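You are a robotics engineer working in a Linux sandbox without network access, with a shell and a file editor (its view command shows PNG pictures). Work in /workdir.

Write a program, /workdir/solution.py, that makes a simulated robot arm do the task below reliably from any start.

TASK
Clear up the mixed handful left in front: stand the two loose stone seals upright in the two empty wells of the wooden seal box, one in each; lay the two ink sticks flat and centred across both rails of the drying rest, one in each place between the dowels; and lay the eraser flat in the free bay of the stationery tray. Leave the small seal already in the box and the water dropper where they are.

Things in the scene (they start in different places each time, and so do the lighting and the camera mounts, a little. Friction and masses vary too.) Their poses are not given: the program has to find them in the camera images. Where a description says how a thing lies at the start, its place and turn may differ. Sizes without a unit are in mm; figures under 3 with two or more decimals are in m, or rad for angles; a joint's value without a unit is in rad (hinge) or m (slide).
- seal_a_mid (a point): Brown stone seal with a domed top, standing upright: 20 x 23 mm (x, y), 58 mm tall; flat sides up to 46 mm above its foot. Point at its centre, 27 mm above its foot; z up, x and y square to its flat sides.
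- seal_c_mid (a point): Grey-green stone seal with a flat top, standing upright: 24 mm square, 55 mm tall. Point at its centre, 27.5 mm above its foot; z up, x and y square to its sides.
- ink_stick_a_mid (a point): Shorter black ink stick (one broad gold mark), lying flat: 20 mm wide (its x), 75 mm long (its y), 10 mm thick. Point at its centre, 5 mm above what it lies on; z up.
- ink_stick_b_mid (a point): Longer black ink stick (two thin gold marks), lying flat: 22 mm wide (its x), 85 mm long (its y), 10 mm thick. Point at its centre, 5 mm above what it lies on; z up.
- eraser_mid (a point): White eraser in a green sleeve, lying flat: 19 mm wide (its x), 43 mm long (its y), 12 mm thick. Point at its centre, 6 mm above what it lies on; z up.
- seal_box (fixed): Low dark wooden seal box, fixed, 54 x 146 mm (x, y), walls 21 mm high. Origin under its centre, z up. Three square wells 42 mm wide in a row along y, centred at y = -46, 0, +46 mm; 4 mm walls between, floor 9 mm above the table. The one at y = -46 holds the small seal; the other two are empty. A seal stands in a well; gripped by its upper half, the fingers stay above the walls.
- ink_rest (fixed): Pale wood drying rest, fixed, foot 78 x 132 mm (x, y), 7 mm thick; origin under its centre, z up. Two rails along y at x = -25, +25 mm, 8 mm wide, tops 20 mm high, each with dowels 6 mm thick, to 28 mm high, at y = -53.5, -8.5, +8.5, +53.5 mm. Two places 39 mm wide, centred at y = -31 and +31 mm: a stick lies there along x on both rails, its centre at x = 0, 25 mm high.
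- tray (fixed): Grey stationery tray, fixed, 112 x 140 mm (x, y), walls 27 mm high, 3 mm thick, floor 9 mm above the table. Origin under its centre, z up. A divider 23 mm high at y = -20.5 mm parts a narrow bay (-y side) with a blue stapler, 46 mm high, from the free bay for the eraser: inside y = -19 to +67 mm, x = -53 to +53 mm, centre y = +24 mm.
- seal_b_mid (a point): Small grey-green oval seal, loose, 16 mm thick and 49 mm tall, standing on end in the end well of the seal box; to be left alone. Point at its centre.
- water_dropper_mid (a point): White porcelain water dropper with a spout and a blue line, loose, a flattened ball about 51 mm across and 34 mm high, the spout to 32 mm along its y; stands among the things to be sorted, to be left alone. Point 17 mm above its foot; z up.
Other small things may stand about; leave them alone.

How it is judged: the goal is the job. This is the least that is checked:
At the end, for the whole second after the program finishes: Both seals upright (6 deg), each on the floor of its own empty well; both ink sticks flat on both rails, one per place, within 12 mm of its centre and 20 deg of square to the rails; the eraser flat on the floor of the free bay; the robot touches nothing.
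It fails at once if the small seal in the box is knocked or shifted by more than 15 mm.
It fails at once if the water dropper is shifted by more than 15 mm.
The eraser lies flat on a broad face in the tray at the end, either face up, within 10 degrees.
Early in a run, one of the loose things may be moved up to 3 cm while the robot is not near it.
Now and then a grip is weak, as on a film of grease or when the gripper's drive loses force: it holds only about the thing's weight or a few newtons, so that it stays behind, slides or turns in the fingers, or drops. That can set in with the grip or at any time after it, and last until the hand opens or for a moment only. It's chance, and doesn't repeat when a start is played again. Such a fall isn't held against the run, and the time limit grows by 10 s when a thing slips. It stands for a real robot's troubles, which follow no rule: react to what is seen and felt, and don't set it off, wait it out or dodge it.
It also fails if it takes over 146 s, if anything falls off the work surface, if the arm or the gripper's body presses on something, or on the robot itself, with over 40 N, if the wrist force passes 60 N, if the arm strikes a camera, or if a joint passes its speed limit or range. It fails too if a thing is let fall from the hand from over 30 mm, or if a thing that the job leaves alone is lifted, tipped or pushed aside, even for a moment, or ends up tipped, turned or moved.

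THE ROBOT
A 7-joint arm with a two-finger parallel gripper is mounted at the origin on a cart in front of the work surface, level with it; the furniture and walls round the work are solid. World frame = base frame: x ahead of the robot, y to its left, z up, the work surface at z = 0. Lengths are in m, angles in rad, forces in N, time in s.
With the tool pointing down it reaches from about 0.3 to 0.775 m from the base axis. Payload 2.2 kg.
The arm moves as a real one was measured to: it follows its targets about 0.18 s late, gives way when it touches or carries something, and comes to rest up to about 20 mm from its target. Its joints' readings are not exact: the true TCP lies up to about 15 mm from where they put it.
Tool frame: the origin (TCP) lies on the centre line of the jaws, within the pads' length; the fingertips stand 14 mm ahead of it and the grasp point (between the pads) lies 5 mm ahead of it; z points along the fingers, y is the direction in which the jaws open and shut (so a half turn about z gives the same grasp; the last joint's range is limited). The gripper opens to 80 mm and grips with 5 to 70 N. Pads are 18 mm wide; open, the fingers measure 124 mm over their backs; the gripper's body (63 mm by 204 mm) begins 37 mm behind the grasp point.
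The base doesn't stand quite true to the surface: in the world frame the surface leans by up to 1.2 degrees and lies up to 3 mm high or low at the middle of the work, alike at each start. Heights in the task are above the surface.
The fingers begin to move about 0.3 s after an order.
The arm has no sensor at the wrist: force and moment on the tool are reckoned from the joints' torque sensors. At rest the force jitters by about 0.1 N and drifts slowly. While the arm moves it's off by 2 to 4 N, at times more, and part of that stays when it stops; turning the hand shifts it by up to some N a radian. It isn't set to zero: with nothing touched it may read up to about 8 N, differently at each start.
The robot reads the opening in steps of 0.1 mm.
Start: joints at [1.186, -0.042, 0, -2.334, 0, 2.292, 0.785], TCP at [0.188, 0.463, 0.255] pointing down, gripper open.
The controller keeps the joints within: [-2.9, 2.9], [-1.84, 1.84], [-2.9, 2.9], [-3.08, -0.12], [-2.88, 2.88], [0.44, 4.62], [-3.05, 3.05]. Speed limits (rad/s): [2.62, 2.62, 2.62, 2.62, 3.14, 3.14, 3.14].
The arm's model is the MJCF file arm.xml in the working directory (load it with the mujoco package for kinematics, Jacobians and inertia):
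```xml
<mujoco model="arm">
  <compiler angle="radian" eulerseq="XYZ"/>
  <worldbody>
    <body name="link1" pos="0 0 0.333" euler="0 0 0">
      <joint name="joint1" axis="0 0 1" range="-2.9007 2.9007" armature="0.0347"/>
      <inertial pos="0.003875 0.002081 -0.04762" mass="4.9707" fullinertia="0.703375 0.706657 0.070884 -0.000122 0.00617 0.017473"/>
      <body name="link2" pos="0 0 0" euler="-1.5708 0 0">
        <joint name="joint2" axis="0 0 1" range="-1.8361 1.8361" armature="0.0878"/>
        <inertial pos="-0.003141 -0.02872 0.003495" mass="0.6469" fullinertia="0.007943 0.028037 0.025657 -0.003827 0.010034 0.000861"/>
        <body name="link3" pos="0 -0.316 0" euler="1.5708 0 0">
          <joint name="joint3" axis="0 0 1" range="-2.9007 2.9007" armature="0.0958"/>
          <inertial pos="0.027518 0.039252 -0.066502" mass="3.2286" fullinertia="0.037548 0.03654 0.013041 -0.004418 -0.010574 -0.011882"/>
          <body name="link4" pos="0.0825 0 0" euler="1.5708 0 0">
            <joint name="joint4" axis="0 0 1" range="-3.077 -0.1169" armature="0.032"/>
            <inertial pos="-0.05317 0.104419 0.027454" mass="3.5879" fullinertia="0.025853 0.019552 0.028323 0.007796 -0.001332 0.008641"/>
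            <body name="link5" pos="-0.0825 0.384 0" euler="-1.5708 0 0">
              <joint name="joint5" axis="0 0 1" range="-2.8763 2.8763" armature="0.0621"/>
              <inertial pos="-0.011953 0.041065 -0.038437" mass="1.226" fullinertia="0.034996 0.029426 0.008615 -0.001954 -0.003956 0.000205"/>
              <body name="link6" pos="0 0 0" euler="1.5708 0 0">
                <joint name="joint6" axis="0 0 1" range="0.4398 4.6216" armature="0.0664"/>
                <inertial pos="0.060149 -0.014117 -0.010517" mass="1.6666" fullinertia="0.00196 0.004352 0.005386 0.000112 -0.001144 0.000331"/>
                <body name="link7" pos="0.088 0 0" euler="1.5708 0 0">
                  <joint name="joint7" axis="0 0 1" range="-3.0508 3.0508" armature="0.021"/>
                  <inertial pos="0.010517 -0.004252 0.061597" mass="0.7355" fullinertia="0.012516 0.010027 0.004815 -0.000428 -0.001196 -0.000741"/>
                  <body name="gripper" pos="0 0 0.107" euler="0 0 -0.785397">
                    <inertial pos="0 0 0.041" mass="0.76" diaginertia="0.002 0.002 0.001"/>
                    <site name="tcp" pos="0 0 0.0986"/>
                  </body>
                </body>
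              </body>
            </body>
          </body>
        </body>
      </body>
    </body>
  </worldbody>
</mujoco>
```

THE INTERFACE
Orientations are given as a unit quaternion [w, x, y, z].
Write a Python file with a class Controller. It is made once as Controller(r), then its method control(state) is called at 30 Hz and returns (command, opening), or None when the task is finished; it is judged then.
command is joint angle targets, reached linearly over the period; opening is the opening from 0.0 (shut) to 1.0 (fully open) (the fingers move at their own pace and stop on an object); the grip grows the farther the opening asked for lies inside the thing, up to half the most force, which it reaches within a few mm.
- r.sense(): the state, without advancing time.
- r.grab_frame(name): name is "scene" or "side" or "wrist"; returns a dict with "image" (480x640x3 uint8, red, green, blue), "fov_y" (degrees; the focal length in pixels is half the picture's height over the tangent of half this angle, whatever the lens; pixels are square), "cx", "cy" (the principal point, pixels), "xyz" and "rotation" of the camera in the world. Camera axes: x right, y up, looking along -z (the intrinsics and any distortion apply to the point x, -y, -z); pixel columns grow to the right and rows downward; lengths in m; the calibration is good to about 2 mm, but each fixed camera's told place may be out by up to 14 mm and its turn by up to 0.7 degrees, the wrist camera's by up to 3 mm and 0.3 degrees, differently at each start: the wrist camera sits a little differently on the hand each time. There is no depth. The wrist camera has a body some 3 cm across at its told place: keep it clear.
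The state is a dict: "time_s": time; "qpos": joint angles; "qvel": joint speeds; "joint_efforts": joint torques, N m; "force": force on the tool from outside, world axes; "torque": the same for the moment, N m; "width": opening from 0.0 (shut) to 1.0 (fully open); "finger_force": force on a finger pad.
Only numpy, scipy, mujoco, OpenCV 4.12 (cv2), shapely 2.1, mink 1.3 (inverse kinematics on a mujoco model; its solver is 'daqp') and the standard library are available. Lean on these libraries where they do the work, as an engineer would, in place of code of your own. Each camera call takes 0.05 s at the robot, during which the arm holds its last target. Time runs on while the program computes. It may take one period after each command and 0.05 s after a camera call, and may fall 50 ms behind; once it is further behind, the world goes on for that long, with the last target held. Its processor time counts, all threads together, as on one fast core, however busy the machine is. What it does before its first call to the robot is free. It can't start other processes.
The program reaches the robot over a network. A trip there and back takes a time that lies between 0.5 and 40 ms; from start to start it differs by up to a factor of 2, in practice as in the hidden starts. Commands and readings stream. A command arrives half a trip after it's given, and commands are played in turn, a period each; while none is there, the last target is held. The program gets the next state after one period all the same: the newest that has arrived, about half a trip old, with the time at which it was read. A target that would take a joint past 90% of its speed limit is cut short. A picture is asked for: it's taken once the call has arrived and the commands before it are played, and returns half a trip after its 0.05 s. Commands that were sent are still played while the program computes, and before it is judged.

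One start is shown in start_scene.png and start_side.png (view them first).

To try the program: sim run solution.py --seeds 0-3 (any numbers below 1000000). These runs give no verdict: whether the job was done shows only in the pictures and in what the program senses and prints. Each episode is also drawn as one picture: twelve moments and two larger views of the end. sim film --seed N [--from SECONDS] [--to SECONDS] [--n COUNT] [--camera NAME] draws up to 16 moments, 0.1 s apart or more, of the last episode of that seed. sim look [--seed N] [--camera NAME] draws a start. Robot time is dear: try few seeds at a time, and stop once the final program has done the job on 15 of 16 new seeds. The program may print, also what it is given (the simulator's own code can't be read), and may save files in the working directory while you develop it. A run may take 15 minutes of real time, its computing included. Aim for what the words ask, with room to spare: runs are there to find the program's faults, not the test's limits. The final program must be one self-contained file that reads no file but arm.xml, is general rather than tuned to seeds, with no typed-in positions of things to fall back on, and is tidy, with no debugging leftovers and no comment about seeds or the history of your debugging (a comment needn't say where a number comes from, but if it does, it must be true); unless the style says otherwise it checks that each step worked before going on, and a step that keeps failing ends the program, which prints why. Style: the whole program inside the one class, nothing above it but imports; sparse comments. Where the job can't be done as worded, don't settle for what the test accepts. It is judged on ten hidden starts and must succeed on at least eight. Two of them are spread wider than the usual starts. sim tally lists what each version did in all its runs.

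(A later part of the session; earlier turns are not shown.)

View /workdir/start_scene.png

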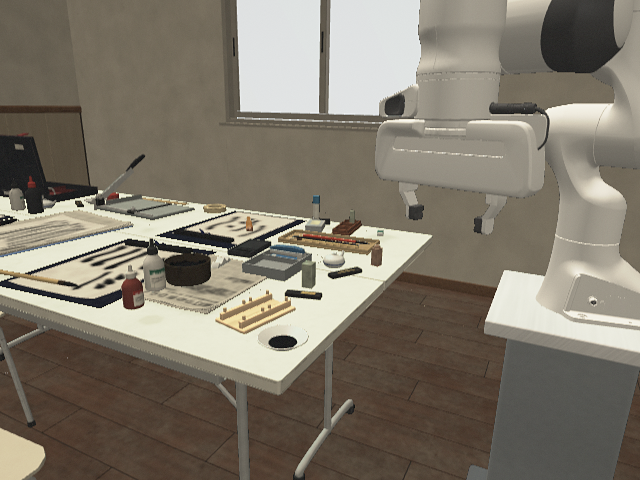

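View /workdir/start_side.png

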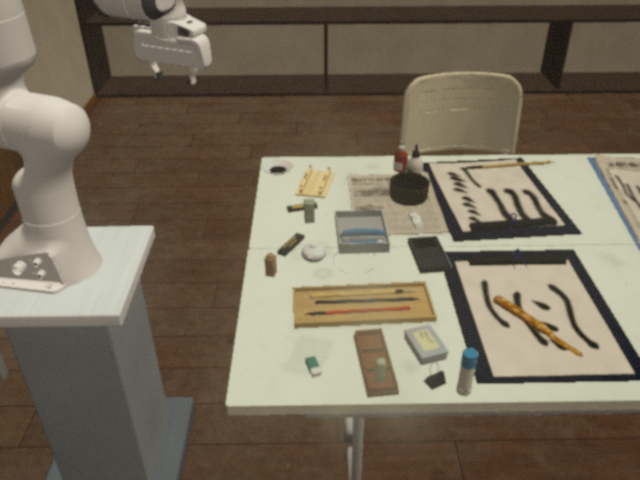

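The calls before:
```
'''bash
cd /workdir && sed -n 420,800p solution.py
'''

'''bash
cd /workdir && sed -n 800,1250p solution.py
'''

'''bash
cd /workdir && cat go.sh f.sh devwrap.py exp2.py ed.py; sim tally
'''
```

```text
        merit = np.minimum(free, .075) - .04 * np.linalg.norm(spots - self.pose[:2], axis=1) + .05 * spots[:, 0]
        for _ in range(5):
            spot, worth = spots[merit.argmax()], merit.max()
            merit[np.linalg.norm(spots - spot, axis=1) < .04] = -1
            for yaw in self.wrap(np.arange(8) * np.pi / 4, spot):
                pose = self.rest_pose(np.r_[spot, self.floor(spot)], yaw, pitch)
                regrasp = np.r_[spot, self.floor(spot) + .016, yaw, 0]
                room = min(self.room(pose, .04, cloud), .01) + min(self.room(regrasp, .04, cloud), .01) / 2
                options.append((room + .3 * worth - .001 * abs(yaw - self.pose[3]) - .012 * self.inward_lean(pose), pose))
        for _, pose in sorted(options, key=lambda o: -o[0]):
            if self.room(pose, .04, cloud) > .002 and self.reachable(pose):
                return pose
        raise self.GiveUp(f"no clear spot to put {name} down")

    def aside_pitch(self, name):
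        upright = self.upright_pitch()
        if name.startswith("seal"):
            return upright if abs(upright) < 1.15 else upright - np.sign(upright) * np.pi / 2
        return np.clip(upright, -.72, .72)

    def upright_pitch(self):
        return np.arctan2(-self.held.R[0, 2], -self.held.R[2, 2])

    def rest_pose(self, spot, yaw, pitch):
        """The hand pose in which the held thing rests on the spot."""
        R = self.hand_rotation([0, 0, 0, yaw, pitch])
        below = -(self.shapes[self.held.name] @ (R @ self.held.R).T)[:, 2].min()
        return np.r_[spot + [0, 0, below] - R @ self.held.p, yaw, pitch]

    @staticmethod
    def inward_lean(pose):
        # Leaning toward the base straightens the wrist, where the arm moves poorly.
        return max(-pose[4] * np.cos(pose[3] - np.arctan2(pose[1], pose[0])), 0)

    @staticmethod
    def wrap(yaw, p):
        # The equivalent yaw that keeps the last joint nearest the middle of its range.
        middle = np.arctan2(p[1], p[0]) + np.pi / 4
        return middle + (yaw - middle + np.pi) % (2 * np.pi) - np.pi

    def obstacles(self, *ignored):
        """Points on and under the tops of everything known to be on the table."""
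        clouds = [self.clutter]
        for name, thing in self.things.items():
            if name in ignored:
                continue
            size = np.abs(self.turn(self.heading(thing.R)).T @ thing.R) @ self.SIZE[name]
            size = size + {"seal_a": (0, .02, 0) if self.is_lying(name) else (0, .003, .013), "eraser": (0, .024, 0),
                           "rest": (0, 0, .021)}.get(name, 0)
            blocks = [(0, *size), *self.FITTINGS.get(name, ())]
            base = thing.p[2] - self.extent(name)[2] / 2
            for y, dx, dy, top in blocks:
                xy = self.grid([-dx / 2, y - dy / 2], [dx / 2, y + dy / 2], .006).reshape(-1, 2)
                if name == "dropper" and y == 0:
                    xy *= np.minimum(1, dx / 2 / np.linalg.norm(xy + 1e-9, axis=1, keepdims=True))
                xy = thing.p[:2] + xy @ self.turn(self.heading(thing.R))[:2, :2].T
                clouds += [np.c_[xy, np.full(len(xy), base + z)] for z in np.arange(top, 0, -.02)]
        return np.vstack(clouds)

    def room(self, pose, opening, cloud):
        """Least distance from the hand to the obstacle points, and from its upper parts to the table."""
        w = opening / 2
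        parts = np.array([[(-.0095, w, -.006), (.0095, w + .0145, self.TIP)], [(-.011, w + .004, -.032), (.011, w + .023, -.006)],
                          [(-.032, 0, -.1), (.032, .103, -.032)], [(.03, 0, -.1), (.085, .033, -.06)],
                          [(-.05, 0, -.25), (.05, .05, -.1)]])
        R = self.hand_rotation(pose)
        local = (cloud - pose[:3]) @ R
        local[:, 1] = np.abs(local[:, 1])
        local = local[(np.abs(local[:, 0] - .015) < .085) & (local[:, 1] < .118)]
        parts[2:, 0, 1] = -parts[2:, 1, 1]
        out = np.maximum(parts[:, None, 0] - local, local - parts[:, None, 1])
        distance = np.linalg.norm(out.clip(0), axis=2) + out.max(2).clip(max=0)
        lowest = pose[2] + np.minimum(parts[2:, 0] * R[2], parts[2:, 1] * R[2]).sum(1).min()
        return min(distance.min(initial=.015), lowest - self.floor(pose[:2]))

    # ---------------------------------------------------------------- motion

    @staticmethod
    def turn(yaw):
        c, s = np.cos(yaw), np.sin(yaw)
        return np.array([[c, -s, 0], [s, c, 0], [0, 0, 1]])

    @staticmethod
    def heading(R):
        return np.arctan2(R[1, 0], R[0, 0])

    def hand_rotation(self, pose):
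        c, s = np.cos(pose[4]), np.sin(pose[4])
        return self.turn(pose[3]) @ np.array([[c, 0, -s], [0, -1, 0], [-s, 0, -c]])

    def nominal_fk(self, q):
        self.data.qpos[:] = q
        mujoco.mj_kinematics(self.model, self.data)
        return self.data.site_xpos[0].copy(), self.data.site_xmat[0].reshape(3, 3).copy()

    def fk(self, q):
        p, R = self.nominal_fk(q + self.ZERO)
        return self.LEAN @ p, self.LEAN @ R

    def ik(self, pose, q, iterations=2, straighten=0.):
        self.reach_task.set_target(mink.SE3.from_rotation_and_translation(
            mink.SO3.from_matrix(self.LEAN.T @ self.hand_rotation(pose)), self.LEAN.T @ pose[:3]))
        self.config.update(q + self.ZERO)
        self.posture_task.set_target((q + self.ZERO) * [1, 1, 1 - straighten, 1, 1, 1, 1])
        for _ in range(iterations):
            step = mink.solve_ik(self.config, [self.reach_task, self.posture_task], 1., "daqp")
            self.config.integrate_inplace(step / max(1, np.abs(step).max() / .4), 1.)
        return self.config.q - self.ZERO

    def reachable(self, pose):
        azimuth = np.arctan2(pose[1], pose[0])
        q = np.array([azimuth, .4, 0, -2.1, 0, 2.5, np.pi / 4 + azimuth - pose[3]])
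        for pitch in np.linspace(0, pose[4], 3 + int(abs(pose[4]) / .08)):
            q = self.ik(np.r_[pose[:4], pitch], q)
        return (np.linalg.norm(self.fk(q)[0] - pose[:3]) < .001
                and np.all(q > self.LIMITS[0] + .1) and np.all(q < self.LIMITS[1] - [.1, .1, .1, .4, .1, .1, .1]))

    def command(self, q, velocity=np.zeros(7), acceleration=np.zeros(7)):
        """The target that makes the soft, sticky arm follow q: its inverse model, trimmed by feedback."""
        self.q = q
        self.sent.append(q)
        error, moving = self.due() - self.state["qpos"], np.asarray(self.state["qvel"])
        if moving @ moving > .1:
            self.delay = np.clip(self.delay + .04 * error @ moving / (moving @ moving) / self.DT, 2.5, 5.5)
        R = self.nominal_fk(q)[1]
        mujoco.mj_comPos(self.model, self.data)
        mujoco.mj_crb(self.model, self.data)
        J, inertial = np.zeros((6, 7)), np.zeros(7)
        mujoco.mj_jac(self.model, self.data, J[:3], J[3:], self.data.xpos[-1], self.model.nbody - 1)
        mujoco.mj_mulM(self.model, self.data, inertial, acceleration)
        K = self.KQ + J.T @ self.KX @ J
        moment = R @ self.LOAD_MOMENT
        load = np.array([0, 0, self.LOAD, moment[1], -moment[0], 0])
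        slip = np.clip((velocity + 4 * error / (1 + (np.abs(velocity).max() / .1) ** 2)) / .006, -1, 1)
        if np.abs(velocity).max() < .15:
            self.integral = np.clip(self.integral + 1.2 * self.DT * K @ error, -.5 * self.FRICTION, .5 * self.FRICTION)
        torque = (inertial + (self.DQ + J.T @ self.DX @ J) @ velocity + .93 * self.FRICTION * slip
                  + self.BIAS + J.T @ load + self.integral)
        return np.clip(q + np.linalg.solve(K, torque) + .4 * error, self.LIMITS[0] + .02, self.LIMITS[1] - .02)

    def due(self):
        """Where the joints should be by now, the commands being some periods late."""
        whole, part = divmod(self.delay, 1)
        return (1 - part) * self.sent[-1 - int(whole)] + part * self.sent[-2 - int(whole)]

    def wait(self, seconds):
        for _ in range(round(seconds / self.DT)):
            yield self.command(self.q)
            self.check_grip()

    def follow(self, poses, force_limit, lag_limit):
        """Runs through the poses; returns True if it had to stop on contact from below."""
        poses = np.vstack([self.pose, poses])
        steps = np.abs(np.diff(poses, axis=0)) @ [1, 1, 1, .05, .05]
        path = [self.ik(self.pose, self.q)]
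        for pose, step in zip(poses[1:], steps):
            path.append(self.ik(pose, path[-1], straighten=10 * step))
        if np.linalg.norm(self.fk(path[-1])[0] - poses[-1, :3]) > .003:
            raise self.Retry("the arm can't reach there")
        path = path + np.outer(1 - np.cumsum([0, *steps]) / (steps.sum() + 1e-9), self.q - path[0])
        rate = np.abs(np.diff(path, axis=0)).max(0) / self.DT / self.SPEED
        bend = np.abs(np.diff(np.vstack([self.q, path]), 2, axis=0)).max(0) / self.DT ** 2 / self.ACCELERATION
        ticks = np.linspace(0, len(steps), round(len(steps) * max(1, rate.max(), np.sqrt(bend.max()))) + 1)
        spline = CubicSpline(np.arange(len(path)), np.c_[path, poses], bc_type="clamped")
        path, poses = np.hsplit(spline(np.r_[ticks, [len(steps)] * 5]), [7])
        velocity = np.gradient(path, self.DT, axis=0)
        acceleration = np.gradient(velocity, self.DT, axis=0)
        tare = np.mean(self.forces, 0)
        for i in range(1, len(path)):
            self.pose = poses[i]
            yield self.command(path[i], velocity[i], acceleration[i])
            lag = self.fk(self.state["qpos"])[0][2] - self.fk(self.due())[0][2]
            if self.state["force"][2] - tare[2] > force_limit or lag > lag_limit:
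                self.halt()
                return True
            self.check_grip()
        return False

    def halt(self):
        self.q = np.array(self.state["qpos"])
        self.sent.extend([self.q] * 8)
        self.integral[:] = 0
        self.pose = np.r_[self.fk(self.q)[0], self.pose[3:]]

    def move(self, pose, speed=.25, guard=False, bend=np.zeros(2)):
        delta = np.asarray(pose, float) - self.pose
        if np.abs(delta).max() < 1e-4:
            return
        distance, angle = np.linalg.norm(delta[:3]) + 1.5 * np.linalg.norm(bend), abs(delta[3]) + 1.5 * abs(delta[4])
        seconds = max(.35, distance / speed, 2.2 * np.sqrt(distance), angle / .95, .9 * np.sqrt(angle))
        u = np.linspace(0, 1, round(seconds / self.DT) + 1)[1:, None]
        u = u ** 3 * (10 - 15 * u + 6 * u * u)
        poses = self.pose + delta * u + np.r_[bend, 0, 0, 0] * 4 * u * (1 - u)
        if (yield from self.follow(poses, *((7, .007) if guard else (20, .05)))) and not guard:
            raise self.Retry("the hand ran into something")

    def feel_down(self, z):
        drops = np.cumsum(np.minimum(np.arange(1, 150) / 6, 1) * .016 * self.DT)
        poses = [self.pose - [0, 0, drop, 0, 0] for drop in drops if self.pose[2] - drop > z]
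        return bool(poses) and (yield from self.follow(poses, 3.5, .0025))

    def travel(self, pose):
        """Goes to the pose, over whatever stands on the way."""
        pose = np.array(pose, float)
        if np.linalg.norm(pose[:2] - self.pose[:2]) < .02 and np.abs(pose - self.pose)[3:].max() < .25:
            safe, bend = min(pose[2], self.pose[2]), np.zeros(2)
        else:
            safe, bend = self.plan_route(pose)
        if self.pose[2] < safe - .003:
            yield from self.move([*self.pose[:2], safe, *self.pose[3:]], speed=.12)
        over, leaning = np.r_[pose[:2], max(pose[2], safe), pose[3:]], max(abs(pose[4]), abs(self.pose[4])) > .3
        if leaning and abs(pose[3] - self.pose[3]) + 4 * np.linalg.norm(pose[:2] - self.pose[:2]) > .5:
            # The wrist moves badly while it leans, so the hand goes upright and leans on arrival.
            yield from self.move([*self.pose[:4], 0])
            yield from self.move([*over[:4], 0], bend=bend)
            yield from self.move(over)
        else:
            yield from self.move(over, bend=bend)
        if pose[2] < safe - .003:
            yield from self.move(pose, speed=.1, guard=True)

    def open_to(self, width):
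        self.opening = min(width / .08, 1.)

    def await_fingers(self):
        yield from self.wait(.4)
        for _ in range(30):
            before = self.state["width"]
            yield from self.wait(.1)
            if abs(self.state["width"] - before) < .003:
                break

    def follow_held(self):
        p, R = self.fk(self.state["qpos"])
        thing = self.things[self.held.name]
        thing.p, thing.R, thing.seen = p + R @ self.held.p, R @ self.held.R, False

    def check_grip(self):
        if self.held is None:
            return
        if self.state["width"] * .08 > .6 * self.SIZE[self.held.name][0]:
            self.follow_held()
        elif self.state["width"] < .05:
            self.held = None
            raise self.Retry("it slipped out of the fingers")

    # ---------------------------------------------------------------- finding things

    def look(self):
        for _ in range(12):
            yield from self.wait(self.DT)
            if np.abs(self.state["qvel"]).max() < .02:
                break
        v = self.make_view(self.r.grab_frame("wrist"), self.r.sense())
        yield from self.wait(self.DT)
        return v

    def floor(self, xy):
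        """Height of the table there: the calibrated zero, unless the fixtures' feet clearly say otherwise."""
        rows = np.array([[1, x - xy[0], y - xy[1], z] for x, y, z in self.feet.values()]).reshape(-1, 4)
        rows = np.vstack([rows, np.c_[np.diag([.1, .3, .3]), np.zeros(3)]])
        z = np.linalg.lstsq(rows[:, :3], rows[:, 3], rcond=None)[0][0]
        return z - np.clip(z, -.0025, .0025)

    def note(self, name, fit):
        fit.seen, fit.disturbed = True, name in self.things and self.things[name].disturbed
        self.things[name] = fit
        foot = fit.p[2] - self.extent(name)[2] / 2
        if name in ("box", "rest"):
            self.feet[name] = (*fit.p[:2], foot)
        # A picture tells distance less well than direction: what is about on a support is on it.
        placed = name in self.GOAL and self.place_of(name) is not None
        gap = foot - self.floor(fit.p) - (self.PLACES[self.GOAL[name]][0, 2] if placed else 0)
        if placed or gap < .004:
            ray = fit.p - fit.view.p
            fit.p = fit.p - ray * gap / ray[2]

    def find(self, name):
        """Locates the thing: where it should be, then round about from higher up, then anywhere."""
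        thing = self.things[name]
        thing.seen, near = False, thing.p[:2]
        if np.linalg.norm(near - self.pose[:2]) > .05 or not (yield from self.find_below(name)):
            self.things[name].disturbed = True
            yield from self.travel([*near, .22, self.pose[3], 0])
            found = self.search([(yield from self.look())], name, near - .12, near + .12, fallen=True)
            if found is None or found.score < .5:
                wide = self.search((yield from self.scan()), name, *self.WORKSPACE, fallen=True)
                found = max(filter(None, (found, wide)), key=lambda fit: fit.score, default=None)
            if found is None:
                raise self.GiveUp(f"lost sight of {name}")
            self.note(name, found)
            yield from self.travel([*found.p[:2], self.HOVER, self.pose[3], 0])
            if not (yield from self.find_below(name)):
                raise self.GiveUp(f"can't make out how {name} lies")

    def find_below(self, name):
        v = yield from self.look()
        for other in self.GOAL:
            thing = self.things[other]
            if other != name and self.place_of(other) is None and self.in_sight(v, thing.p) and not self.track(v, other):
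                moved = self.search([v], other, thing.p[:2] - .04, thing.p[:2] + .04, thing.disturbed)
                if moved is not None and moved.score > .5:
                    self.note(other, moved)
        if self.in_sight(v, self.things["dropper"].p):
            self.track_dropper([v])
        thing, fit = self.things[name], self.refit(v, name)
        if fit.score < .9 and (thing.disturbed or not self.is_over(fit.p, self.GOAL[name])):
            found = self.search([v], name, thing.p[:2] - .045, thing.p[:2] + .045, thing.disturbed)
            fit = found if found is not None and found.score > fit.score + .07 else fit
        if fit.score < .4:
            return False
        self.note(name, fit)
        self.map_clutter([v])
        return True

    def refit(self, v, name):
        thing = self.things[name]
        nearest = max(Rotation.create_group("O").as_matrix(), key=lambda turn: (thing.R @ turn)[2, 2] + 1e-3 * np.trace(turn))
        level = self.turn(self.heading(thing.R @ nearest)) @ nearest.T
        starts = [thing.p]
        if name in self.GOAL:
            support = self.PLACES[self.GOAL[name]][0, 2] * self.is_over(thing.p, self.GOAL[name])
            starts.append(np.r_[thing.p[:2], self.floor(thing.p) + support + np.abs(level[2]) @ self.SIZE[name] / 2])
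        fit = max((self.settle(v, name, p, level, [.004, .004, .0005, 0, 0, .1], reaches)
                   for p in starts for reaches in ((9, 7, 5, 3, 2), (3, 2, 2))), key=lambda fit: fit.score)
        if thing.disturbed and fit.score < .8:
            askew = self.settle(v, name, thing.p, thing.R, [.004, .004, .003, .1, .1, .1])
            fit = askew if askew.score > fit.score + .15 else fit
        return fit

    def settle(self, v, name, p, R, sigma, reaches=(9, 7, 5, 3, 2)):
        fit = self.refine([v], name, p, R, sigma, reaches)
        fit.view, fit.score = v, self.quality(v, name, fit)
        return fit

    def track(self, v, name):
        fit = self.refit(v, name)
        good = fit.support > .5 and fit.score > .35
        if good:
            self.note(name, fit)
        return good

    def tell_ends(self, name):
        """The flat-topped seal's ends differ only in the stone's mottling: looks at both to find its top."""
        thing, likeness = self.things[name], {}
        yaw = self.heading(thing.R[:, 2:]) + np.pi / 2
        yaw = min((self.wrap(yaw + flip, thing.p) for flip in (0, np.pi)), key=lambda yaw: abs(yaw - self.pose[3]))
        for end in (1, -1):
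            pose = np.r_[(thing.p + .135 * end * thing.R[:, 2])[:2], self.HOVER, yaw, 0]
            likeness[end] = .55
            if pose[0] < self.WORKSPACE[1, 0] - .07 and self.reachable(pose):
                yield from self.travel(pose)
                pattern = self.end_pattern((yield from self.look()), name, end)
                likeness[end] = max(np.sum(np.rot90(pattern, k) * self.top_pattern) for k in range(4))
        if likeness[-1] > likeness[1] + thing.R[2, 2]:
            thing.R = thing.R * [1, -1, -1]
        self.say(f"{name} lies on its side; its ends match its top by {likeness[1]:.2f} and {likeness[-1]:.2f}")

    def end_pattern(self, v, name, end):
        thing = self.things[name]
        fit = self.refine([v], name, thing.p, thing.R, [.002, .002, .001, 0, 0, .02], (4, 3, 2))
        xy = self.grid([-.009, -.009], [.009, .009], .0005)
        face = np.dstack([xy, np.full(xy.shape[:2], self.SIZE[name][2] / 2)]) * [1, end, end]
        shade = cv2.GaussianBlur(self.sample(v.tone[..., 0], self.project(v, fit.p + face @ fit.R.T)), (0, 0), 2).ravel()
        x, y = 100 * xy.reshape(-1, 2).T
        trend = np.column_stack([x ** i * y ** j for i in range(4) for j in range(4 - i)])
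        shade = shade - trend @ np.linalg.lstsq(trend, shade, rcond=None)[0]
        return (shade / (np.linalg.norm(shade) + 1e-9)).reshape(xy.shape[:2])

    def search(self, views, name, lo, hi, fallen=False):
        """The best fit of the thing between lo and hi; a fallen one may be lying, tilted or on top of something."""
        lies = [np.eye(3), self.LYING] if fallen and name.startswith("seal") else [np.eye(3)]
        give = {"box": .008, "rest": .008, "tray": .0005}.get(name, .004 if fallen else .002)
        levels = (0,) if not fallen else (0, .009, .02) if len(views) == 1 else (0, .012)
        fits = []
        for v, lie, level in itertools.product(views, lies, levels):
            for p, R in self.candidates(v, name, lo, hi, self.floor(v.p) + level, lie, name == "seal_a" and level > 0):
                if not self.claimed(name, p, fallen):
                    for yaw in (0, np.pi) if lie is self.LYING else (0, .5, 1) if name.startswith("seal") else (0,):
                        fits.append(self.settle(v, name, p, self.turn(yaw) @ R, [.01, .01, give, 0, 0, .3]))
        fits.sort(key=lambda fit: -fit.score)
```

```text
        fits.sort(key=lambda fit: -fit.score)
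        if fallen and fits and fits[0].score < .8:
            for fit, tilt in itertools.product(fits[:3], (-.3, 0, .3)):
                lean = Rotation.from_rotvec(tilt * fit.R[:, 0]).as_matrix()
                fits.append(self.settle(fit.view, name, fit.p, lean @ fit.R, [.01, .01, .006, .2, .2, .3]))
        best = max(fits, default=None, key=lambda fit: fit.score - .15 * self.is_askew(fit.R)
                   - .1 * np.linalg.norm((fit.p - fit.view.p)[:2]) / fit.view.p[2])
        return best if best is not None and best.score > .3 else None

    def claimed(self, name, p, fallen):
        """Whether something else is known to stand there."""
        if "box" in self.things and np.linalg.norm(self.small_seal() - p[:2]) < .02:
            return True
        return any(other != name and thing.seen and not (fallen and other in self.FIXTURES) and self.is_over(p, other)
                   for other, thing in self.things.items())

    def orient_box(self, views):
        box = self.things["box"]
        v = min(views, key=lambda v: np.linalg.norm(v.p - box.p))
        patch = np.dstack([self.grid([-.012, -.012], [.012, .012], .004), np.full((7, 7), .04)])
        stone = [self.sample(self.colour(v, "seal_c"), self.project(v, box.p + (patch + [0, y, 0]) @ box.R.T)).mean()
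                 for y in (-.046, .046)]
        if stone[1] > stone[0]:
            box.R = self.turn(np.pi) @ box.R

    def find_dropper(self, views, lo, hi):
        """The dropper is as white as the table: it's found by its round outline."""
        grid, best = self.grid(lo, hi, .0015), (0, None, None)
        grid = np.dstack([grid, np.full(grid.shape[:2], .017 + self.floor((lo + hi) / 2))])
        offsets = self.grid([-.039, -.039], [.039, .039], .0015)
        radius = np.linalg.norm(offsets, axis=2)
        sector = (np.arctan2(offsets[..., 1], offsets[..., 0]) / np.pi * 6 % 12).astype(int)
        for v in views:
            uv = self.project(v, grid)
            top = self.sample(v.image, uv)
            slopes = [cv2.Sobel(top, -1, 0, 1) / 8, cv2.Sobel(top, -1, 1, 0) / 8]
            rough = np.float32(np.hypot(*slopes).sum(2) > .04)
            total = 0
            for k in range(12):
                angle = (k + .5) * np.pi / 6
                radial = np.abs(slopes[0] * np.cos(angle) + slopes[1] * np.sin(angle)).sum(2).clip(max=.08) / .08
                arc = np.float32((sector == k) & (np.abs(radius - .0275) < .0012))
                total = total + cv2.filter2D(cv2.dilate(radial, np.ones((3, 3))), -1, arc / arc.sum()) / 12
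            disc, ring = np.float32(radius < .02), np.float32((radius > .033) & (radius < .039))
            total *= cv2.filter2D(self.sample(self.colour(v, "table"), uv), -1, disc / disc.sum()).clip(max=.6) / .6
            total *= 1 - cv2.filter2D(rough, -1, ring / ring.sum())
            for name in self.things:
                total[self.is_over(grid, name, .02)] = 0
            if total.max() > best[0]:
                best = total.max(), grid.reshape(-1, 3)[total.argmax()], v
        if best[0] < .45:
            raise self.GiveUp("can't find the water dropper")
        self.things["dropper"] = SimpleNamespace(p=best[1], R=np.eye(3), seen=True, spout=0)
        self.track_dropper([v for v in views if v is best[2] or self.in_sight(v, best[1])])

    def track_dropper(self, views):
        """Refines the dropper's place, and adds up the evidence for where its spout points."""
        dropper = self.things["dropper"]
        fit = self.refine(views, "dropper", dropper.p, dropper.R, [.005, .005, 0, 0, 0, 0], (12, 9, 6, 4, 2))
        if fit.support > .5:
            dropper.p = fit.p
        turns = np.array([self.turn(yaw) for yaw in np.radians(np.arange(0, 360, 5))])
        strip = self.grid([-.012, .031], [.012, .038], .001).reshape(-1, 2)
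        points = dropper.p + np.einsum("kij,nj->kni", turns, np.c_[strip, .8 * (strip[:, 1] - .023)])
        lanes = np.abs(strip[:, 0]) < .005, strip[:, 0] < -.007, strip[:, 0] > .007
        for v in views:
            slope = cv2.morphologyEx(v.image, cv2.MORPH_GRADIENT, np.ones((3, 3))).sum(2).clip(max=.2)
            slope[cv2.erode(v.tone[..., 0], np.ones((7, 7))) < .38] = 0
            self.paint(slope, v, dropper.p + self.shapes["dropper"], 0, 2)
            slope = self.sample(slope, self.project(v, points))
            spout, left, right = (slope[:, lane].mean(1) for lane in lanes)
            dropper.spout = dropper.spout + spout - np.maximum(left, right) / 2
        dropper.R = turns[dropper.spout.argmax()]

    def find_table(self, views):
        grid = self.grid(*self.WORKSPACE, .003)
        grid = np.dstack([grid, np.full(grid.shape[:2], self.floor(self.WORKSPACE.mean(0)))])
        bare = np.max([self.sample(self.colour(v, "table"), self.project(v, grid)) for v in views], 0)
        bare = cv2.morphologyEx(np.uint8(bare > .5), cv2.MORPH_OPEN, np.ones((7, 7))) > 0
        self.table = shapely.multipoints(grid[bare, :2]).convex_hull.buffer(-.008)

    def map_clutter(self, views):
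        """Whatever isn't bare table or a known thing counts as a low obstacle; a close view replaces older data."""
        for v in views:
            size = int(.004 * v.f / v.p[2]) | 1
            kernel = cv2.getStructuringElement(cv2.MORPH_ELLIPSE, (size + 2, size + 2))
            steps = cv2.morphologyEx(cv2.morphologyEx(v.image, cv2.MORPH_CLOSE, kernel), cv2.MORPH_GRADIENT, np.ones((3, 3)))
            mask = cv2.morphologyEx(np.uint8(self.colour(v, "table") == 0), cv2.MORPH_OPEN, kernel) | (steps.sum(2) > .2)
            for name, thing in self.things.items():
                margin = {"eraser": (.002, .014, .001), "dropper": (.004, .004, 0), "seal_a": (.002, .002, .012)}.get(name, .002)
                half = self.SIZE[name] / 2 + margin
                self.paint(mask, v, thing.p + self.corners(-half, half) @ thing.R.T, 0, 2)
            grid = self.grid(*self.WORKSPACE, .003)
            grid = np.dstack([grid, np.full(grid.shape[:2], self.floor(v.hand_p) + .004)])

            def mine(points):
                nearest = np.all([np.abs(points[..., 1] - v.p[1]) <= np.abs(points[..., 1] - u.p[1]) for u in views], 0)
                close = len(views) > 1 or np.linalg.norm((points - v.hand_p)[..., :2], axis=-1) < .075
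                return nearest & close & (self.sample(v.open, self.project(v, points)) > 0)

            points = grid[mine(grid) & (self.sample(mask, self.project(v, grid)) > 0)] + [0, 0, .012]
            kept = self.clutter[~mine(self.clutter[None] - [0, 0, .012])[0]] if len(self.clutter) else self.clutter
            points = points[shapely.contains_xy(self.table, *points[:, :2].T)]
            self.clutter = np.vstack([kept, points])

    def check_hold(self, v):
        """Measures how the thing sits in the fingers, which may have let it slide or turn."""
        held, P, R = self.held, v.hand_p, v.hand_R

        def fit_from(p, turned, give):
            fit = self.refine([v], held.name, P + R @ p, R @ turned, np.array([.001, .0003, .001, 0, .03, 0]) * give, (9, 6, 4, 3), R)
            fit.score = self.quality(v, held.name, fit)
            return fit

        unmoved = fit_from(held.p, held.R, .7)
        # Too little of the eraser shows to tell, and it falls flat anyway.
        if unmoved.support < .85 and held.name != "eraser":
            swing = .45 if held.name.startswith("seal") else .9
            turns = Rotation.from_euler("y", np.linspace(-swing, swing, 19)[:, None]).as_matrix()
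            guesses = [(turn @ (held.p + [0, 0, slid - .005]) + [0, 0, .005], turn @ held.R)
                       for slid in np.arange(0, .02, .003) for turn in turns]
            guesses.sort(key=lambda g: -self.match(v, held.name, P + R @ g[0], R @ g[1]))
            moved = max((fit_from(*guess, 2) for guess in guesses[:12]), key=lambda fit: fit.score)
            before, after = (self.project(v, fit.p + self.shapes[held.name] @ fit.R.T) for fit in (unmoved, moved))
            if moved.score > max(unmoved.score + .2, .6) and np.abs(after - before).max() > 9:
                held.p, held.R = R.T @ (moved.p - P) * [1, 0, 1], R.T @ moved.R
        self.paint(v.open, v, P + (held.p + self.shapes[held.name] * 1.15 @ held.R.T) @ R.T, 0, 5)

    # ---------------------------------------------------------------- pictures

    @staticmethod
    def corners(lo, hi):
        return np.array(list(itertools.product(*zip(lo, hi))), float)

    @staticmethod
    def grid(lo, hi, cell):
        axes = [np.linspace(a, b, round((b - a) / cell) + 1) for a, b in zip(lo, hi)]
        return np.stack(np.meshgrid(*axes, indexing="ij"), -1)

    @staticmethod
    def project(v, points):
        c = (points - v.p) @ v.R
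        return c[..., :2] / np.maximum(c[..., 2:], .01) * v.f + v.c

    @staticmethod
    def sample(image, uv):
        uv = uv.astype(np.float32)
        return cv2.remap(image, uv[..., 0], uv[..., 1], cv2.INTER_LINEAR)

    def in_sight(self, v, p):
        u, w = self.project(v, p)
        return 45 < u < 595 and 45 < w < 320

    def paint(self, mask, v, points, value, grow=0):
        hull = cv2.convexHull(np.round(self.project(v, points)).astype(np.int32))
        cv2.fillConvexPoly(mask, hull, value)
        if grow:
            cv2.polylines(mask, [hull], True, value, 2 * grow)

    def shape(self, name):
        """Corners of the thing's convex outline."""
        half = self.SIZE[name] / 2
        if name == "box":
            return np.vstack([self.corners(-half, [*half[:2], -.0015]), self.corners([-.025, -.071, 0], [.025, .071, half[2]])])
        rise, around = np.meshgrid(np.linspace(-1.5, 1.5, 11), np.arange(20) * np.pi / 10)
        ball = np.dstack([np.cos(rise) * np.cos(around), np.cos(rise) * np.sin(around), np.sin(rise)]).reshape(-1, 3)
        if name == "dropper":
            return ball * half - [0, 0, .0055]
        if name == "seal_a":
            return np.vstack([self.corners(-half, half), .009 * ball[ball[:, 2] > .2] + [0, 0, .0245]])
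        if name == "eraser":
            # The rubber hides the sleeve's lower ends.
            points = self.corners(-half, half)
            points[::2, 1] *= .3
            return points
        bevel = {"seal_c": .0012, "stick_a": .0007, "stick_b": .0007}.get(name, 0)
        return np.vstack([self.corners(-inset, inset) for inset in half - bevel * (1 - np.eye(3))])

    def upper_face(self, name, p, R):
        block = p + self.corners(*np.outer([-.5, .5], self.SIZE[name] - .0006)) @ R.T
        return block[np.argsort(block[:, 2])[4:]]

    def make_view(self, frame, state):
        told_p, told_R = self.nominal_fk(state["qpos"])
        p, R = self.fk(state["qpos"])
        v = SimpleNamespace(hand_p=p, hand_R=R, width=state["width"] * .08, maps={}, c=np.array([frame["cx"], frame["cy"]]),
                            f=240 / np.tan(np.radians(frame["fov_y"]) / 2))
        v.R = R @ told_R.T @ Rotation.from_quat(frame["rotation"], scalar_first=True).as_matrix() * [1, -1, -1]
        v.p = p + R @ (told_R.T @ (frame["xyz"] - told_p) + self.mount)
        image = cv2.sqrt(cv2.GaussianBlur(frame["image"].astype(np.float32) ** 2, (0, 0), .7))
        pixels = image[:440:6, ::6].reshape(-1, 3)
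        order = np.argsort(pixels.min(1))
        v.image = image / np.median(pixels[order[int(.85 * len(order)):int(.96 * len(order))]], 0)
        r, g, b = cv2.split(v.image)
        v.tone = cv2.merge([(r + g + b) / 3, cv2.log((r + .03) / (g + .03)), cv2.log((g + .03) / (b + .03))])
        v.open = np.ones((480, 640), np.uint8)
        v.open[440:] = 0
        w = v.width / 2
        for side in (-1, 1):
            for lo, hi in (((-.011, w - .001, -.008), (.011, w + .016, .014)), ((-.013, w + .006, -.04), (.013, w + .028, -.004))):
                self.paint(v.open, v, p + (self.corners(lo, hi) * [1, side, 1]) @ R.T, 0)
        return v

    def calibrate_mount(self, views):
        """Finds the camera's true place on the hand from where the finger pads show in the pictures."""
        t = np.linspace(.1, .9, 8)[:, None]
        slopes = 0
        for v in views:
            shade = cv2.GaussianBlur(np.log(v.tone[..., 0] + .08), (0, 0), 1)
            slopes = slopes + np.dstack([cv2.Sobel(shade, -1, 1, 0), cv2.Sobel(shade, -1, 0, 1)])
        edges = self.PAD_EDGES + [0, v.width / 2, 0]
        edges = np.vstack([edges, edges * [1, -1, 1]])
        points = edges[:, None, 0] * (1 - t) + edges[:, None, 1] * t
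        shift = np.zeros(3)
        for span, cell in ((.0048, .0006), (.0006, .0002)):
            shifts = shift + self.grid([-span] * 3, [span] * 3, cell).reshape(-1, 3)
            uv = self.project(v, v.hand_p + (points - shifts[:, None, None]) @ v.hand_R.T)
            normal = (uv[:, :, -1] - uv[:, :, 0])[..., ::-1] * [1, -1]
            normal /= np.linalg.norm(normal, axis=2, keepdims=True)
            slope = self.sample(slopes, uv.reshape(len(uv), -1, 2)).reshape(uv.shape).mean(2)
            shift = shifts[np.sqrt(np.abs(np.sum(slope * normal, 2))).sum(1).argmax()]
        self.mount = shift
        for v in views:
            v.p = v.p + v.hand_R @ shift

    def colour(self, v, name):
        name = "stick" if name.startswith("stick") else name
        if name not in v.maps:
            mask = cv2.inRange(v.tone, *self.COLOUR["ink" if name == "stick" else name])
            if name not in ("gold", "table"):
                mask = cv2.morphologyEx(mask, cv2.MORPH_OPEN, np.ones((3, 3), np.uint8))
            if name == "stick":
                size = int(.024 * v.f / v.p[2]) | 1
                mask |= cv2.inRange(v.tone, *self.COLOUR["marks"]) & cv2.dilate(mask, np.ones((size, size), np.uint8))
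            v.maps[name] = (mask & v.open).astype(np.float32)
        return v.maps[name]

    def candidates(self, v, name, lo, hi, floor, lie, lit):
        """Poses at which the thing's footprint best covers its colour, seen from above."""
        size = np.abs(lie) @ self.SIZE[name]
        cell = .004 if name in self.FIXTURES else .002
        n = int((np.hypot(*size[:2]) / 2 + .008) / cell)
        lo, hi = np.maximum(lo, v.p[:2] - .9 * v.p[2]), np.minimum(hi, v.p[:2] + .9 * v.p[2])
        if np.any(hi <= lo):
            return []
        grid = self.grid(lo - n * cell, hi + n * cell, cell)

        def plan(colour, *heights):
            return np.min([self.sample(self.colour(v, colour), self.project(
                v, np.dstack([grid, np.full(grid.shape[:2], floor + h)]))) for h in heights], 0)

        top = plan("lit_brown", size[2]) if lit else plan(name, .15 * size[2], .85 * size[2])
        if name == "tray":
            stapler = plan("stapler", .03)
            top = np.maximum(top, stapler)
        offsets = self.grid([-n * cell] * 2, [n * cell] * 2, cell)
        yaws = np.radians(np.arange(0, 360 if name == "tray" else 90 if size[0] == size[1] else 180, 15 if n < 15 else 10))
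        scores = []
        for yaw in yaws:
            local = offsets @ self.turn(yaw)[:2, :2]
            out = np.max(np.abs(local) - size[:2] / 2, -1)
            inside, ring = out < 0, (out > .002) & (out < .008)
            score = cv2.filter2D(top, -1, np.float32(inside / inside.sum() - ring / ring.sum()))
            if name == "tray":
                bay = np.all(np.abs(local - [0, -.044]) < [.048, .012], -1)
                score = score / 2 + cv2.filter2D(stapler, -1, np.float32(bay / bay.sum())) / 2
            scores.append(score[n:-n, n:-n])
        scores = np.array(scores)
        best, found = scores.max(0), []
        for _ in range(4):
            i, j = np.unravel_index(best.argmax(), best.shape)
            if best[i, j] < .35:
                break
            found.append((np.r_[grid[i + n, j + n], floor + size[2] / 2], self.turn(yaws[scores[:, i, j].argmax()]) @ lie))
            best[max(i - 12, 0):i + 13, max(j - 12, 0):j + 13] = 0
        return found

    def outline(self, v, points, count=96):
        """Points along a convex silhouette: in space, in the picture, and their outward normals."""
        uv = self.project(v, points)
        a = cv2.convexHull(uv.astype(np.float32), returnPoints=False)[:, 0]
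        b = np.roll(a, -1)
        d = uv[b] - uv[a]
        length = np.linalg.norm(d, axis=1) + 1e-9
        ends = np.cumsum(length)
        s = (np.arange(count) + .5) / count * ends[-1]
        k = np.searchsorted(ends, s)
        t = 1 - (ends[k] - s) / length[k]
        X = points[a[k]] + t[:, None] * (points[b[k]] - points[a[k]])
        return X, self.project(v, X), d[k][:, ::-1] / length[k, None] * [1, -1]

    def edges(self, v, uv, normal, reach):
        """Offset of the nearest strong step along each normal, its strength, and whether it's in sight."""
        s = np.arange(-reach - 1.5, reach + 1.6, .5)
        line = uv[:, None] + s[:, None] * normal[:, None]
        seen = self.sample(v.open, line[:, [0, len(s) // 2, -1]]).min(1) > 0
        profile = self.sample(v.image, line)
        step = profile[:, 4:] - profile[:, :-4]
        strength = np.linalg.norm(step, axis=2) * np.where(step[..., 2] > 0, 1, .6)
        peak = (strength[:, 1:-1] >= strength[:, :-2]) & (strength[:, 1:-1] >= strength[:, 2:])
        k = np.argmax(peak * strength[:, 1:-1] * np.exp(-.5 * (s[3:-3] / reach) ** 2), 1) + 1
        i = np.arange(len(k))
        # The lens blurs light, not pixel values, so the step is centred on the squared picture.
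        near = np.clip(k[:, None] + np.arange(-4, 8), 0, len(s) - 2)
        slope = np.einsum("nsc,nc->ns", np.diff(profile ** 2, axis=1)[i[:, None], near], step[i, k]).clip(0) ** 2 + 1e-12
        offset = s[0] + .5 + .5 * np.sum(slope * near, 1) / slope.sum(1)
        return offset, strength[i, k] * peak[i, k - 1] * seen, seen

    def refine(self, views, name, p, R, sigma, reaches, axes=np.eye(3)):
        """Fits the silhouette to the pictures; sigma says how far the pose may stray along and about the axes."""
        x, p0, R0, sigma = np.zeros(6), p, R, np.asarray(sigma) + 1e-9
        for reach in reaches:
            H, g, hits, count = np.diag(sigma ** -2.), -x / sigma ** 2, 0, 0
            for v in views:
                X, uv, normal = self.outline(v, p + self.shapes[name] @ R.T)
                if name.startswith("seal"):
                    top = self.outline(v, self.upper_face(name, p, R), 64)
                    X, uv, normal = (np.vstack(pair) for pair in zip((X, uv, normal), top))
                offset, strength, seen = self.edges(v, uv, normal, reach)
                depth = (X - v.p) @ v.R[:, 2]
                n = np.c_[normal * v.f, -np.sum(normal * (uv - v.c), 1)] / depth[:, None] @ v.R.T
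                J = np.c_[n @ axes, np.cross(X - p, n) @ axes]
                w = .5 * np.clip(strength / .15, 0, 1) ** 2 / (1 + (offset / (.4 * reach)) ** 2)
                H, g = H + J.T @ (w[:, None] * J), g + J.T @ (w * offset)
                hits += np.sum((strength > .04) & (np.abs(offset) < max(1, .0007 * v.f / depth.mean())))
                count += max(seen.sum(), 30 if self.held else 48)
            x = x + np.linalg.solve(H, g)
            p, R = p0 + axes @ x[:3], Rotation.from_rotvec(axes @ x[3:]).as_matrix() @ R0
        return SimpleNamespace(p=p, R=R, support=hits / count)

    def contrast(self, v, points, inner, outer):
        """Share of one colour inside the silhouette, less the share of another just outside."""
        _, uv, normal = self.outline(v, points)
        centre = uv.mean(0)
        rings = ((inner, centre + .85 * (uv - centre)), (inner, centre + .5 * (uv - centre)), (outer, uv + 5 * normal))
        shares = [self.sample(self.colour(v, colour), ring[None]).sum() / max(self.sample(v.open, ring[None]).sum(), 30)
                  for colour, ring in rings]
        return np.dot(shares, [.6, .4, -1])

    def match(self, v, name, p, R):
        points = p + self.shapes[name] @ R.T
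        if name == "tray":
            stapler = p + np.linspace([-.04, -.044, .02], [.04, -.044, .02], 9)[None] @ R.T
            blue = self.sample(self.colour(v, "stapler"), self.project(v, stapler)).mean()
            return (self.contrast(v, points, name, "stapler") + blue) / 2
        score = self.contrast(v, points, name, "ink" if name.startswith("stick") else name)
        if name == "seal_a":
            # Against the brown box only the seal's lit face stands out.
            score = max(score, self.contrast(v, self.upper_face(name, p, R), "lit_brown", "lit_brown"))
        return score

    def quality(self, v, name, fit):
        support = (1 + fit.support) / 2 if name == "tray" else fit.support
        score = support * self.match(v, name, fit.p, fit.R)
        if name.startswith("stick"):
            face = np.dstack([self.grid([-.008, -.03], [.008, .03], .001), np.full((17, 61), .005)])
            gold = self.sample(self.colour(v, "gold"), self.project(v, fit.p + face @ fit.R.T))
            broad = cv2.erode(gold, np.ones((6, 10))).max() > .5
            score *= .8 if gold.mean() < .03 else 1 if broad == (name == "stick_a") else .3
        return score
```

```text
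cat solution.py devwrap.py > dev.py; sim run dev.py --seeds $1
grep -v "hold.*\[0. 0. 0.\]\|touch True at -\?[01]\.\|room 10.0.* 0\. *\]\| is in the\|drawn\|printed" out.txt

import pickle, os, time
Base = Controller
class Controller(Base):
    def __init__(s, r):
        super().__init__(r); s.log=[]; s.fr=[]; s.msgs=[]; s.fits=[]
    def say(s, t):
        super().say(t); s.msgs.append((s.state['time_s'],t))
    def make_view(s, f, st):
        v=super().make_view(f, st); v.n=len(s.fr)
        s.fr.append(dict(f, st=st, name='wrist', mount=s.mount.copy(), held=None if s.held is None else (s.held.name,s.held.p.copy(),s.held.R.copy()),
             things={k:(t.p.copy(),t.R.copy()) for k,t in s.things.items()})); return v
    def note(s, name, fit):
        super().note(name, fit); s.fits.append((len(s.fr)-1,name,fit.p.copy(),fit.R.copy(),fit.support,s.quality(fit.view,name,fit),s.floor(fit.p)))
    def check_hold(s, v):
        a=s.held.p.copy(); super().check_hold(v)
        s.fits.append((len(s.fr)-1,s.held.name,v.hand_p+v.hand_R@s.held.p,v.hand_R@s.held.R,-1,-1,0))
        s.say(f'   hold {s.held.name} dp {((s.held.p-a)*1e3).round(1)} pitch {np.degrees(s.upright_pitch()):.1f} w {s.state["width"]*80:.1f} f {s.state["finger_force"]:.1f}')
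    def grip(s, name, g):
        s.say(f'   grip {name} room {g.room*1e3:.1f} open {g.opening*1e3:.0f} pose {g.pose.round(3)}')
        yield from super().grip(name, g)
    def put_down(s, pose, l):
        s.tz=pose[2]; yield from super().put_down(pose,l)
    def feel_down(s, z):
        t=yield from super().feel_down(z)
        s.say(f'   touch {t} at {(s.fk(s.state["qpos"])[0][2]-s.tz)*1e3:.1f} mm'); return t
    def control(s, st):
        try: o=super().control(st)
        except Exception:
            import traceback; traceback.print_exc(file=__import__('sys').stdout); o=None
        if st['time_s']>144.5+10*sum('slipped' in m[1] for m in s.msgs)*0: o=None
        if o is None:
            for n in s.GOAL:
                if n in s.things and s.GOAL[n] in s.things:
                    f=s.things[s.GOAL[n]]; t=s.things[n]; print('   final',n,(f.R.T@(t.p-f.p)*1e3).round(1),round(np.degrees(s.heading(f.R.T@t.R))%90,1))
            tag='%d'%(time.time()*1000%1e9); print('   log',tag,'mount',s.mount*1e3,'delay',round(s.delay,2))
            pickle.dump((s.log,s.fr,s.msgs,s.fits),open(f'L/{tag}.pkl','wb'))
        else: s.log.append((st,o[0].copy(),o[1],s.q.copy(),np.array(s.pose)))
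        return o

Dev = Controller
class Controller(Dev):
    plan=None; at=None
    def control(s,st):
        o=super().control(st)
        if o is None: return o
        if s.plan is None:
            s.rng=np.random.default_rng(int(abs(st['force'][0])*1e6)); s.plan={s.rng.choice(['seal_a','seal_c']),s.rng.choice(['stick_a','stick_b','eraser'])}
        if s.held is not None and s.held.name in s.plan:
            s.plan.remove(s.held.name); s.at=st['time_s']+s.rng.uniform(.5,2.6); s.w=st['width']+.06; s.say(f'   will drop {s.held.name} at {s.at:.1f}')
        if s.at and s.at<st['time_s']<s.at+.3: return o[0],s.w
        return o
def sub(*pairs,fn='solution.py'):
    s=open(fn).read()
    for a,b in zip(pairs[::2],pairs[1::2]):
        assert s.count(a)==1,(s.count(a),a)
        s=s.replace(a,b)
    open(fn,'w').write(s)
import re
def swap(name,new,fn='solution.py'):
    s=open(fn).read()
    m=re.search(r'    def %s\(.*?(?=\n    (def |@static|# -----)|\Z)'%name,s,re.S); assert m,name
    open(fn,'w').write(s[:m.start()]+new.strip('\n')+'\n'+s[m.end():])
version 1, survey.py: 2 runs, on seeds 1-2; peak wrist force 1 N, highest fall 0 mm, largest shift of a thing to be left alone 0 mm
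version 2, survey2.py: 5 runs, on seeds 3-7; peak wrist force 2 N, highest fall 0 mm, largest shift of a thing to be left alone 0 mm
version 3, dev.py: 1 runs, on seeds 3; peak wrist force 5 N, highest fall 0 mm, largest shift of a thing to be left alone 0 mm
version 4, dev.py: 1 runs, on seeds 4; peak wrist force 2 N, highest fall 0 mm, largest shift of a thing to be left alone 0 mm
version 5, dev.py: 1 runs, on seeds 4; peak wrist force 9 N, highest fall 5 mm, largest shift of a thing to be left alone 0 mm
version 6, dev.py: 6 runs, on seeds 10-15; peak wrist force 9 N, highest fall 1 mm, largest shift of a thing to be left alone 0 mm
version 7, dev.py: 3 runs, on seeds 12,14-15; peak wrist force 5 N, highest fall 2 mm, largest shift of a thing to be left alone 0 mm
version 8, dev.py: 8 runs, on seeds 12,20-26; peak wrist force 5 N, highest fall 0 mm, largest shift of a thing to be left alone 0 mm
version 9, dev.py: 6 runs, on seeds 30-35; peak wrist force 12 N, highest fall 59 mm, largest shift of a thing to be left alone 0 mm
version 10, dev.py: 6 runs, on seeds 32-37; peak wrist force 12 N, highest fall 62 mm, largest shift of a thing to be left alone 44 mm
The program as it stands hasn't run.
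```

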